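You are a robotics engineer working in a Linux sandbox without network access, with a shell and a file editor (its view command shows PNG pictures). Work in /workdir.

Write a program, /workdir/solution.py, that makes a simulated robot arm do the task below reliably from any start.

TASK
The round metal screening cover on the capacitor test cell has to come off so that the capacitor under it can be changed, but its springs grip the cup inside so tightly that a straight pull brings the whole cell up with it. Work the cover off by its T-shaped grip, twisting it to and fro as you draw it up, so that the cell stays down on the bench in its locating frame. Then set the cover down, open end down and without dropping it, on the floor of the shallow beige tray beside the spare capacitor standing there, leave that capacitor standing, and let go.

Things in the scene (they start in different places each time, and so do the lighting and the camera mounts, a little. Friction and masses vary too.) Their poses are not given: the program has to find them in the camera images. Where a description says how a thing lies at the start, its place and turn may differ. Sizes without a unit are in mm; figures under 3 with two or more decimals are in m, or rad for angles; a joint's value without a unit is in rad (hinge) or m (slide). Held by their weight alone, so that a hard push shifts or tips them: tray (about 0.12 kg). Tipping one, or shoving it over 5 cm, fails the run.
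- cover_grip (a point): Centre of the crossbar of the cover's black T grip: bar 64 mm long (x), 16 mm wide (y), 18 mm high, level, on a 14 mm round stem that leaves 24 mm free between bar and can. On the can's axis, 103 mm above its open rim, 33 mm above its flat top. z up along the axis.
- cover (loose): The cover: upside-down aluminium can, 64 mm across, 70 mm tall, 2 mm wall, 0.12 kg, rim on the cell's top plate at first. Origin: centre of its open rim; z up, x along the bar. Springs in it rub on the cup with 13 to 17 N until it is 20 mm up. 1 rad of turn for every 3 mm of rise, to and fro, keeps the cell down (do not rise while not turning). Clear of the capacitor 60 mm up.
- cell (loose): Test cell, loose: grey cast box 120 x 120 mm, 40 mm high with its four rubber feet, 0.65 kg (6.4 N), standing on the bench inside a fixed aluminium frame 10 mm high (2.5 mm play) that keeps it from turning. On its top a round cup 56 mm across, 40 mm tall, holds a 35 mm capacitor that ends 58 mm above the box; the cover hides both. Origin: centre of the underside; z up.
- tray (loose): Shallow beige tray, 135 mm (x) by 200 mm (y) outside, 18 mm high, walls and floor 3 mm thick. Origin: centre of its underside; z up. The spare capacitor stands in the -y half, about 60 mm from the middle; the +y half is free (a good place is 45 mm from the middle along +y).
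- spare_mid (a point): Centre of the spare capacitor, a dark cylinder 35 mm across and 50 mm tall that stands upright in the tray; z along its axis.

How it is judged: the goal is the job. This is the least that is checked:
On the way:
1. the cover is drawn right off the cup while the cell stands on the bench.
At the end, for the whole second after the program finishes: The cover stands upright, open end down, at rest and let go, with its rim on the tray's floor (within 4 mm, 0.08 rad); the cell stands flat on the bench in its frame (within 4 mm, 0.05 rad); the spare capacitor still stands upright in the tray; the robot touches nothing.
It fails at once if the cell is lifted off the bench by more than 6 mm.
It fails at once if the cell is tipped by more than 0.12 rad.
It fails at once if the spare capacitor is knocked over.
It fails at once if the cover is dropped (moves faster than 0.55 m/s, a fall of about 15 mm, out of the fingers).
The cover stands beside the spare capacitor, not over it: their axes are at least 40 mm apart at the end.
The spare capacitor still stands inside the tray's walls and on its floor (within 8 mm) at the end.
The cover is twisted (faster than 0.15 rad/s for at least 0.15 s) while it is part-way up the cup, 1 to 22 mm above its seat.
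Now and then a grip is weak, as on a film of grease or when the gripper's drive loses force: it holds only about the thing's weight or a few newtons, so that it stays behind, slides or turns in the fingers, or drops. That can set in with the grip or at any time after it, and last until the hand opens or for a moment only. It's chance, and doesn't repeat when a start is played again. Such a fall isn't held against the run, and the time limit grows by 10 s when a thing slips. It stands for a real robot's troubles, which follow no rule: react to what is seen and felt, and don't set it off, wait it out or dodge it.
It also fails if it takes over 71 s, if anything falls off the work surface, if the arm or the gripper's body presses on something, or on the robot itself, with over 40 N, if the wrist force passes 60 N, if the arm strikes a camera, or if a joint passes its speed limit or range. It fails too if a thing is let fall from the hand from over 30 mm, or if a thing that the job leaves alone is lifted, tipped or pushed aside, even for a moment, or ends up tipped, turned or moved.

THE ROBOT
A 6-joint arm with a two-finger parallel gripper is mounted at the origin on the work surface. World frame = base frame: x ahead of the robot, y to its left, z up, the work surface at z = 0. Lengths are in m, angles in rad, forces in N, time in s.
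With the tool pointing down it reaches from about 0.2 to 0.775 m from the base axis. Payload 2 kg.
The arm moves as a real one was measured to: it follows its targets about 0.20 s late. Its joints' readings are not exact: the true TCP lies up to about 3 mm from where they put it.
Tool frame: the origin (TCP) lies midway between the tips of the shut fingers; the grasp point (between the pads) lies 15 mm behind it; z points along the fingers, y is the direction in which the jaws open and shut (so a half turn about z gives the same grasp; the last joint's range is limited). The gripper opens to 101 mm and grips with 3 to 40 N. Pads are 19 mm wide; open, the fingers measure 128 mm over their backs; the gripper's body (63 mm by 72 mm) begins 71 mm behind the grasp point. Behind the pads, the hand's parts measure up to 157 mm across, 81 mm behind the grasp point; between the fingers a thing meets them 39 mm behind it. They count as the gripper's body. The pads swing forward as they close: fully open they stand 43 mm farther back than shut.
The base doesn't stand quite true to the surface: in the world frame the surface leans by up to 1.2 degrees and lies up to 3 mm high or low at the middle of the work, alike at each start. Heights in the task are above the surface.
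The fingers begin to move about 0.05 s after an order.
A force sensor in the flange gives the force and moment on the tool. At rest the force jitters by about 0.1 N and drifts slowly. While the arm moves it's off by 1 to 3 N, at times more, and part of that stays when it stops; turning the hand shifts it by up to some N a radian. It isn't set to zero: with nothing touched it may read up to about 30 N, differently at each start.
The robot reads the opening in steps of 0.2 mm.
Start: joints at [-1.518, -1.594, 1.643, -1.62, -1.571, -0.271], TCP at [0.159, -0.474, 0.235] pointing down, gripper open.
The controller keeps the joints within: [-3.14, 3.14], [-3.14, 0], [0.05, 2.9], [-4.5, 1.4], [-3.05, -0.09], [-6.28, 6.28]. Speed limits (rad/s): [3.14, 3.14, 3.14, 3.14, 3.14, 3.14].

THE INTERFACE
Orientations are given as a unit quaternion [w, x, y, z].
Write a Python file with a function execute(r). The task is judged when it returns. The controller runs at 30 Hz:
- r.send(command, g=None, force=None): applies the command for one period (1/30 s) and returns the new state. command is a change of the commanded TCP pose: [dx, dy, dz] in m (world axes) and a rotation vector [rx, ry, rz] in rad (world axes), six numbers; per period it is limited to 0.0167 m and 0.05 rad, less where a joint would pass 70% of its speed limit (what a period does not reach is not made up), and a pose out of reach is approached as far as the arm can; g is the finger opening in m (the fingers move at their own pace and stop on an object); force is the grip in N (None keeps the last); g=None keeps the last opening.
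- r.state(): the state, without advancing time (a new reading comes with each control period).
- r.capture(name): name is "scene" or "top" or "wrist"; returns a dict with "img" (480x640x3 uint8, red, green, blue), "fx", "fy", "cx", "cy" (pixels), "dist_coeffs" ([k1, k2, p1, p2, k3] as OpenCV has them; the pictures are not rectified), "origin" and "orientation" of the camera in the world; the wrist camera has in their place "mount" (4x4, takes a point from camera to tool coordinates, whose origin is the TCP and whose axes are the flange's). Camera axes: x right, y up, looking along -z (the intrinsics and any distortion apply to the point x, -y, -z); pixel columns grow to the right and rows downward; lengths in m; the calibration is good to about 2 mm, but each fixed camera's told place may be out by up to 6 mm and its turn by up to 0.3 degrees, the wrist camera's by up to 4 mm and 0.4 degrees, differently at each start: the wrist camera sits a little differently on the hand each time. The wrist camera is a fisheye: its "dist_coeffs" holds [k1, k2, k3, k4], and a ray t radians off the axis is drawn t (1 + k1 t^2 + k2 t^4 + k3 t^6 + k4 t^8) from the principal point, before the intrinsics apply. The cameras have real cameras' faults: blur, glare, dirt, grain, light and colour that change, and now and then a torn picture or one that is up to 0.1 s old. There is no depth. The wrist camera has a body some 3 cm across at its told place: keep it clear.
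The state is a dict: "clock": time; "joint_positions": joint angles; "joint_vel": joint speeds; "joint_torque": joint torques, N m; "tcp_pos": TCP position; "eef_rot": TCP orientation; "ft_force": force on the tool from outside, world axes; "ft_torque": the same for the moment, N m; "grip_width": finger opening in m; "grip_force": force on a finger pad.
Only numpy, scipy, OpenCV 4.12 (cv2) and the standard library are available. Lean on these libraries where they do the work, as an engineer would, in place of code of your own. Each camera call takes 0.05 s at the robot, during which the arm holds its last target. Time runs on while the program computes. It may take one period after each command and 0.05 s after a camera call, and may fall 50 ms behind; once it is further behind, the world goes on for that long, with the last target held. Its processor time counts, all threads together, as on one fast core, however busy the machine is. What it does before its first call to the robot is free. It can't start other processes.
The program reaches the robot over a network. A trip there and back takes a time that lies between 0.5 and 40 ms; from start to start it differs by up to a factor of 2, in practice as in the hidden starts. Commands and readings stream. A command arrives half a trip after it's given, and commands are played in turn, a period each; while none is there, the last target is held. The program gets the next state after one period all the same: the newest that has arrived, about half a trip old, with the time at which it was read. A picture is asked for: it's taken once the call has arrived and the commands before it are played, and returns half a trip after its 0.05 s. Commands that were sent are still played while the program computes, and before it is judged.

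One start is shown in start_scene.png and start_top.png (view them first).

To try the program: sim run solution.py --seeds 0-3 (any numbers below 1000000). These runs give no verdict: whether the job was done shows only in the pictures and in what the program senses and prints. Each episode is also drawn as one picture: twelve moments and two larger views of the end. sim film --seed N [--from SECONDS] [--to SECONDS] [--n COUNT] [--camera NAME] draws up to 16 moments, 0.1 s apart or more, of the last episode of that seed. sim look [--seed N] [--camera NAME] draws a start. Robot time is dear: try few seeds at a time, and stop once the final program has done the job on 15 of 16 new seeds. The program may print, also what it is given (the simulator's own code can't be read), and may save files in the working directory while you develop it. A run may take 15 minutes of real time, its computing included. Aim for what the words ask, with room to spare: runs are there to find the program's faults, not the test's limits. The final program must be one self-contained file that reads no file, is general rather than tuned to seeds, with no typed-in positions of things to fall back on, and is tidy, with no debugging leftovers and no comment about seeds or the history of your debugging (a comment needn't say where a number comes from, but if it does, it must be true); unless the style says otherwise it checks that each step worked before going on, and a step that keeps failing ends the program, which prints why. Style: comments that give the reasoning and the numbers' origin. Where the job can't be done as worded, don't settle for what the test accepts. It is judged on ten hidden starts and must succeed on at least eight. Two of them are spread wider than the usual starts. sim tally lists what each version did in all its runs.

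View /workdir/start_scene.png

View /workdir/start_top.png

```bash
cd /workdir; ls -la; sim --help; sim run --help; sim look --help; sim film --help; nproc; python3 -c "import cv2,scipy,numpy;print(cv2.__version__,scipy.__version__,numpy.__version__)"
```

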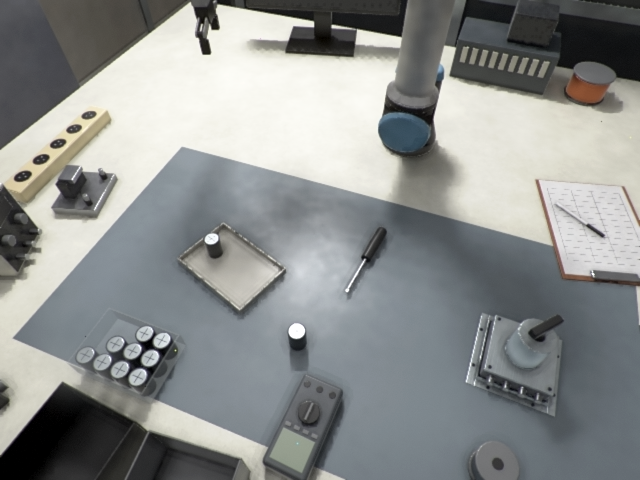

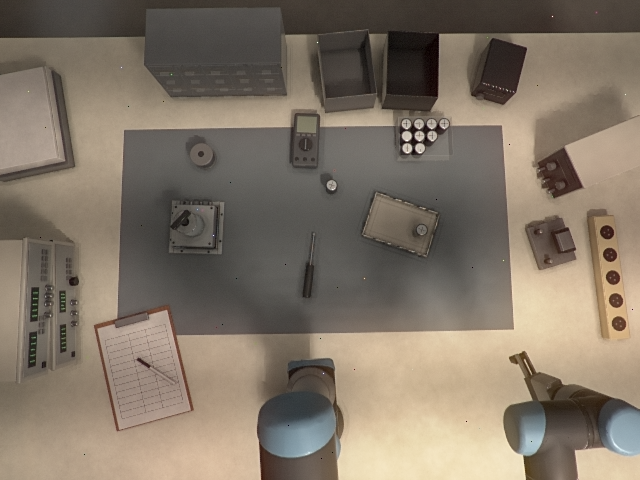

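```text
total 740
drwxr-xr-x  3 agent agent   4096 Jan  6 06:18 .
drwxr-xr-x 23 root  root    4096 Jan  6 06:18 ..
drwxr-xr-x  2 agent agent   4096 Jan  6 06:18 pics
-rw-r--r--  1 agent agent 365162 Jan  1  1970 start_scene.png
-rw-r--r--  1 agent agent 373049 Jan  1  1970 start_top.png
usage: sim [-h] {run,look,film,tally} ...

positional arguments:
  {run,look,film,tally}

options:
  -h, --help            show this help message and exit
usage: sim run [-h] [--seeds SEEDS] [--film] program

positional arguments:
  program

options:
  -h, --help     show this help message and exit
  --seeds SEEDS
  --film
usage: sim look [-h] [--seed SEED] [--camera CAMERA]

options:
  -h, --help       show this help message and exit
  --seed SEED
  --camera CAMERA
usage: sim film [-h] [--seed SEED] [--from START] [--to STOP] [--n N]
                [--camera CAMERA]

options:
  -h, --help       show this help message and exit
  --seed SEED
  --from START
  --to STOP
  --n N
  --camera CAMERA
4
4.12.0 1.16.1 2.3.5
```

```bash
cd /workdir; for s in 1 2 3 4 5 6; do sim look --seed $s --camera top; done; sim look --seed 1 --camera wrist; sim look --seed 1; ls pics; sim tally
```

```text
picture: /workdir/pics/look_1.png
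picture: /workdir/pics/look_2.png
picture: /workdir/pics/look_3.png
picture: /workdir/pics/look_4.png
picture: /workdir/pics/look_5.png
picture: /workdir/pics/look_6.png
picture: /workdir/pics/look_7.png
picture: /workdir/pics/look_8.png
look_1.png
look_2.png
look_3.png
look_4.png
look_5.png
look_6.png
look_7.png
look_8.png
no runs yet
```

```bash
cd /workdir; python3 -c "
import cv2,numpy as np
im=[cv2.imread(f'pics/look_{i}.png') for i in range(1,9)]
print([i.shape for i in im])
im=[cv2.resize(i,(640,480)) for i in im]
cv2.imwrite('m.png',np.vstack([np.hstack(im[i:i+2]) for i in (0,2,4,6)]))"
```

View /workdir/m.png

```text
[(480, 640, 3), (480, 640, 3), (480, 640, 3), (480, 640, 3), (480, 640, 3), (480, 640, 3), (480, 640, 3), (480, 640, 3)]
```

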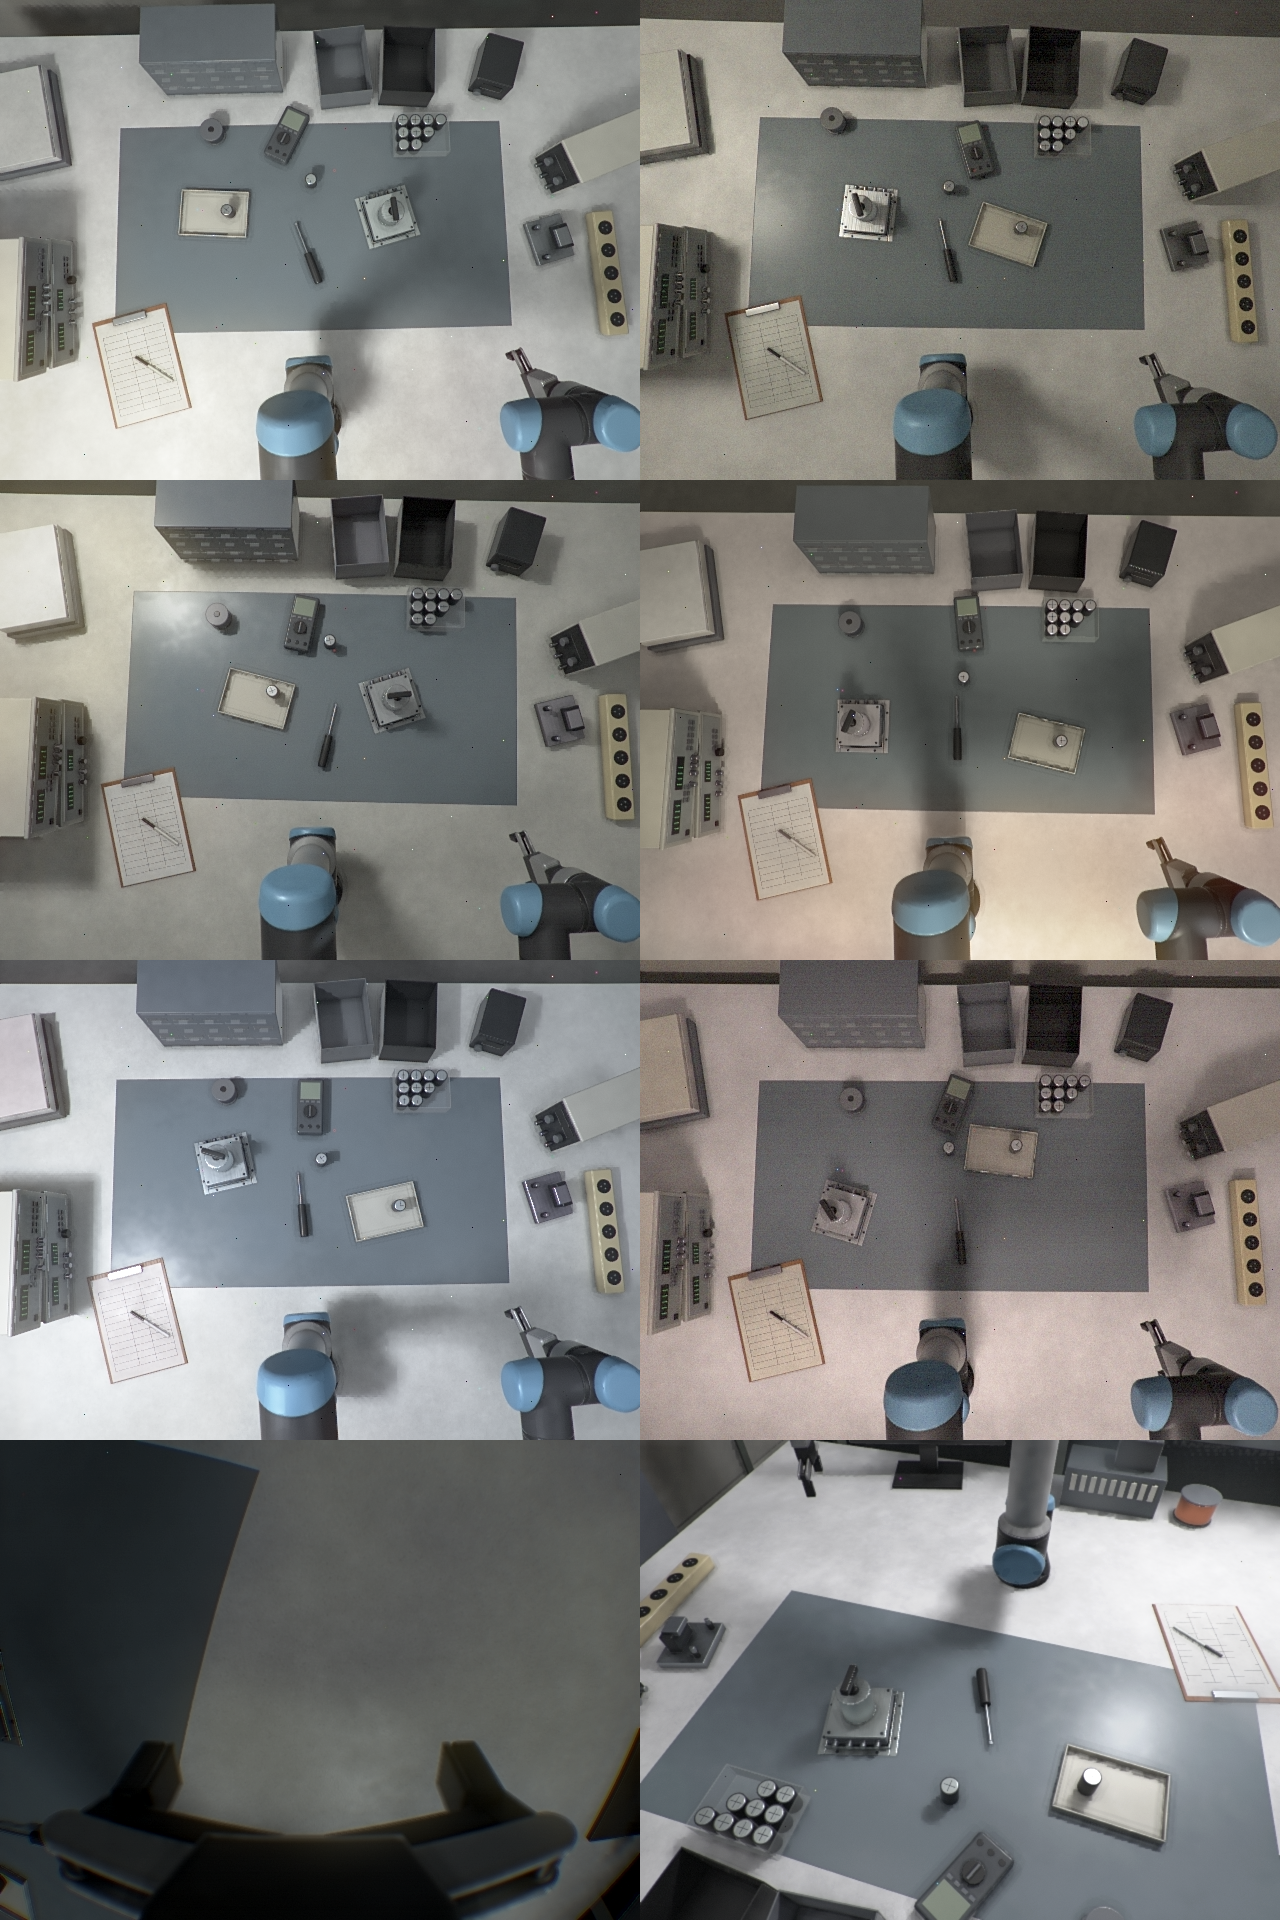

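```bash
cd /workdir; mkdir -p data dev; cat > dev/grab.py <<'E'
import pickle, os, time, numpy as np
def execute(r):
    s=r.state()
    d={'state':s}
    for n in ('top','scene'):
        d[n]=[r.capture(n) for _ in range(3)]
    d['wrist']=[r.capture('wrist')]
    k=len([f for f in os.listdir('/workdir/data') if f.startswith('g')])
    name='/workdir/data/g%d.pkl'%int(time.time()*1000)
    pickle.dump(d,open(name,'wb'))
    print(name,s, r.state()['clock'])
    for n in ('top','scene','wrist'):
        print(n,{k:v for k,v in d[n][0].items() if k!='img'})
E
time sim run dev/grab.py --seeds 0-1; ls data
```

```text
seed 0: ran (1.68 s)
  peaks (forces smoothed over 0.04 s; joint_speed as a share of its limit): {'wrist_N': 0.02, 'joint_speed': 0.0}
  printed:
    /workdir/data/g1799216399486.pkl {'clock': 0.0, 'joint_positions': array([-1.518312, -1.5939  ,  1.643412, -1.6203  , -1.5708  , -0.27132 ]), 'joint_vel': array([ 0.00116416, -0.00103279, -0.00264937, -0.00113665, -0.00280468,
            0.00020873]), 'joint_torque': array([ 2.48381532e-01, -2.22317131e+01, -2.24552974e+01, -2.37388716e+00,
           -1.34026286e-02,  4.06597668e-03]), 'tcp_pos': array([ 0.15908428, -0.47400575,  0.23498797]), 'eef_rot': array([-2.09874816e-06,  8.11842188e-01, -5.83876923e-01, -4.03760367e-06]), 'ft_force': array([  4.42005722,   8.39063856, -14.0476395 ]), 'ft_torque': array([ 0.27722544, -0.01826741,  0.07694894]), 'grip_force': 0.0, 'grip_width': 0.100788} 0.3833
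    top {'fx': 431.4, 'fy': 430.9333333333333, 'cx': 329.1466666666667, 'cy': 240.1, 'dist_coeffs': array([-5.457e-02,  6.415e-02,  2.800e-04, -1.000e-05, -2.073e-02]), 'origin': array([ 0.40050244, -0.0319653 ,  1.24632067]), 'orientation': array([-0.70408343, -0.02393546,  0.0382853 ,  0.70868036])}
    scene {'fx': 434.88, 'fy': 434.32, 'cx': 322.87, 'cy': 239.47, 'dist_coeffs': array([-5.412e-02,  6.110e-02, -9.800e-04, -9.000e-05, -2.060e-02]), 'origin': array([0.98182962, 0.14098317, 0.8104868 ]), 'orientation': array([0.55069154, 0.17782739, 0.25972647, 0.7730837 ])}
    wrist {'fx': 419.3, 'fy': 419.0, 'cx': 319.5, 'cy': 239.5, 'dist_coeffs': array([-0.012,  0.   ,  0.   ,  0.   ]), 'mount': array([[-4.38561192e-04,  9.21436101e-01,  3.88529690e-01,
             8.75949579e-02],
           [ 9.99998598e-01, -2.23683843e-04,  1.65925787e-03,
             2.47452947e-03],
           [ 1.61580792e-03,  3.88529873e-01, -9.21434711e-01,
            -1.72869129e-01],
           [ 0.00000000e+00,  0.00000000e+00,  0.00000000e+00,
             1.00000000e+00]])}
seed 1: ran (1.7 s)
  peaks (forces smoothed over 0.04 s; joint_speed as a share of its limit): {'wrist_N': 0.02, 'joint_speed': 0.0}
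  printed:
    /workdir/data/g1799216398906.pkl {'clock': 0.0, 'joint_positions': array([-1.5183  , -1.5939  ,  1.6434  , -1.620312, -1.5708  , -0.271296]), 'joint_vel': array([-0.00074047,  0.00030984, -0.00224314, -0.00010499,  0.00249529,
            0.00261193]), 'joint_torque': array([ 2.50540537e-01, -2.22447686e+01, -2.24503698e+01, -2.37240862e+00,
           -2.40082366e-03,  9.35494650e-03]), 'tcp_pos': array([ 0.15909041, -0.47401207,  0.23499507]), 'eef_rot': array([ 7.26231704e-06,  8.11838685e-01, -5.83881794e-01,  3.47047542e-06]), 'ft_force': array([ 1.22057587, -8.07369839, -3.62438816]), 'ft_torque': array([0.02471341, 0.00076669, 0.0157329 ]), 'grip_force': 0.0, 'grip_width': 0.100788} 0.4
    top {'fx': 431.4, 'fy': 430.9333333333333, 'cx': 329.1466666666667, 'cy': 240.1, 'dist_coeffs': array([-5.457e-02,  6.415e-02,  2.800e-04, -1.000e-05, -2.073e-02]), 'origin': array([ 0.38292477, -0.02101717,  1.26712697]), 'orientation': array([-0.69935671, -0.02884489,  0.04030248,  0.7130525 ])}
    scene {'fx': 434.88, 'fy': 434.32, 'cx': 322.87, 'cy': 239.47, 'dist_coeffs': array([-5.412e-02,  6.110e-02, -9.800e-04, -9.000e-05, -2.060e-02]), 'origin': array([0.9847537 , 0.11888447, 0.77251237]), 'orientation': array([0.57183932, 0.18911803, 0.25985487, 0.75479111])}
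    wrist {'fx': 419.3, 'fy': 419.0, 'cx': 319.5, 'cy': 239.5, 'dist_coeffs': array([-0.012,  0.   ,  0.   ,  0.   ]), 'mount': array([[-4.38561192e-04,  9.21436101e-01,  3.88529690e-01,
             8.75949029e-02],
           [ 9.99998598e-01, -2.23683843e-04,  1.65925787e-03,
             2.47192657e-03],
           [ 1.61580792e-03,  3.88529873e-01, -9.21434711e-01,
            -1.72866949e-01],
           [ 0.00000000e+00,  0.00000000e+00,  0.00000000e+00,
             1.00000000e+00]])}
2 run
g1799216398906.pkl
g1799216399486.pkl

real	0m16.019s
user	0m0.057s
sys	0m0.009s
```

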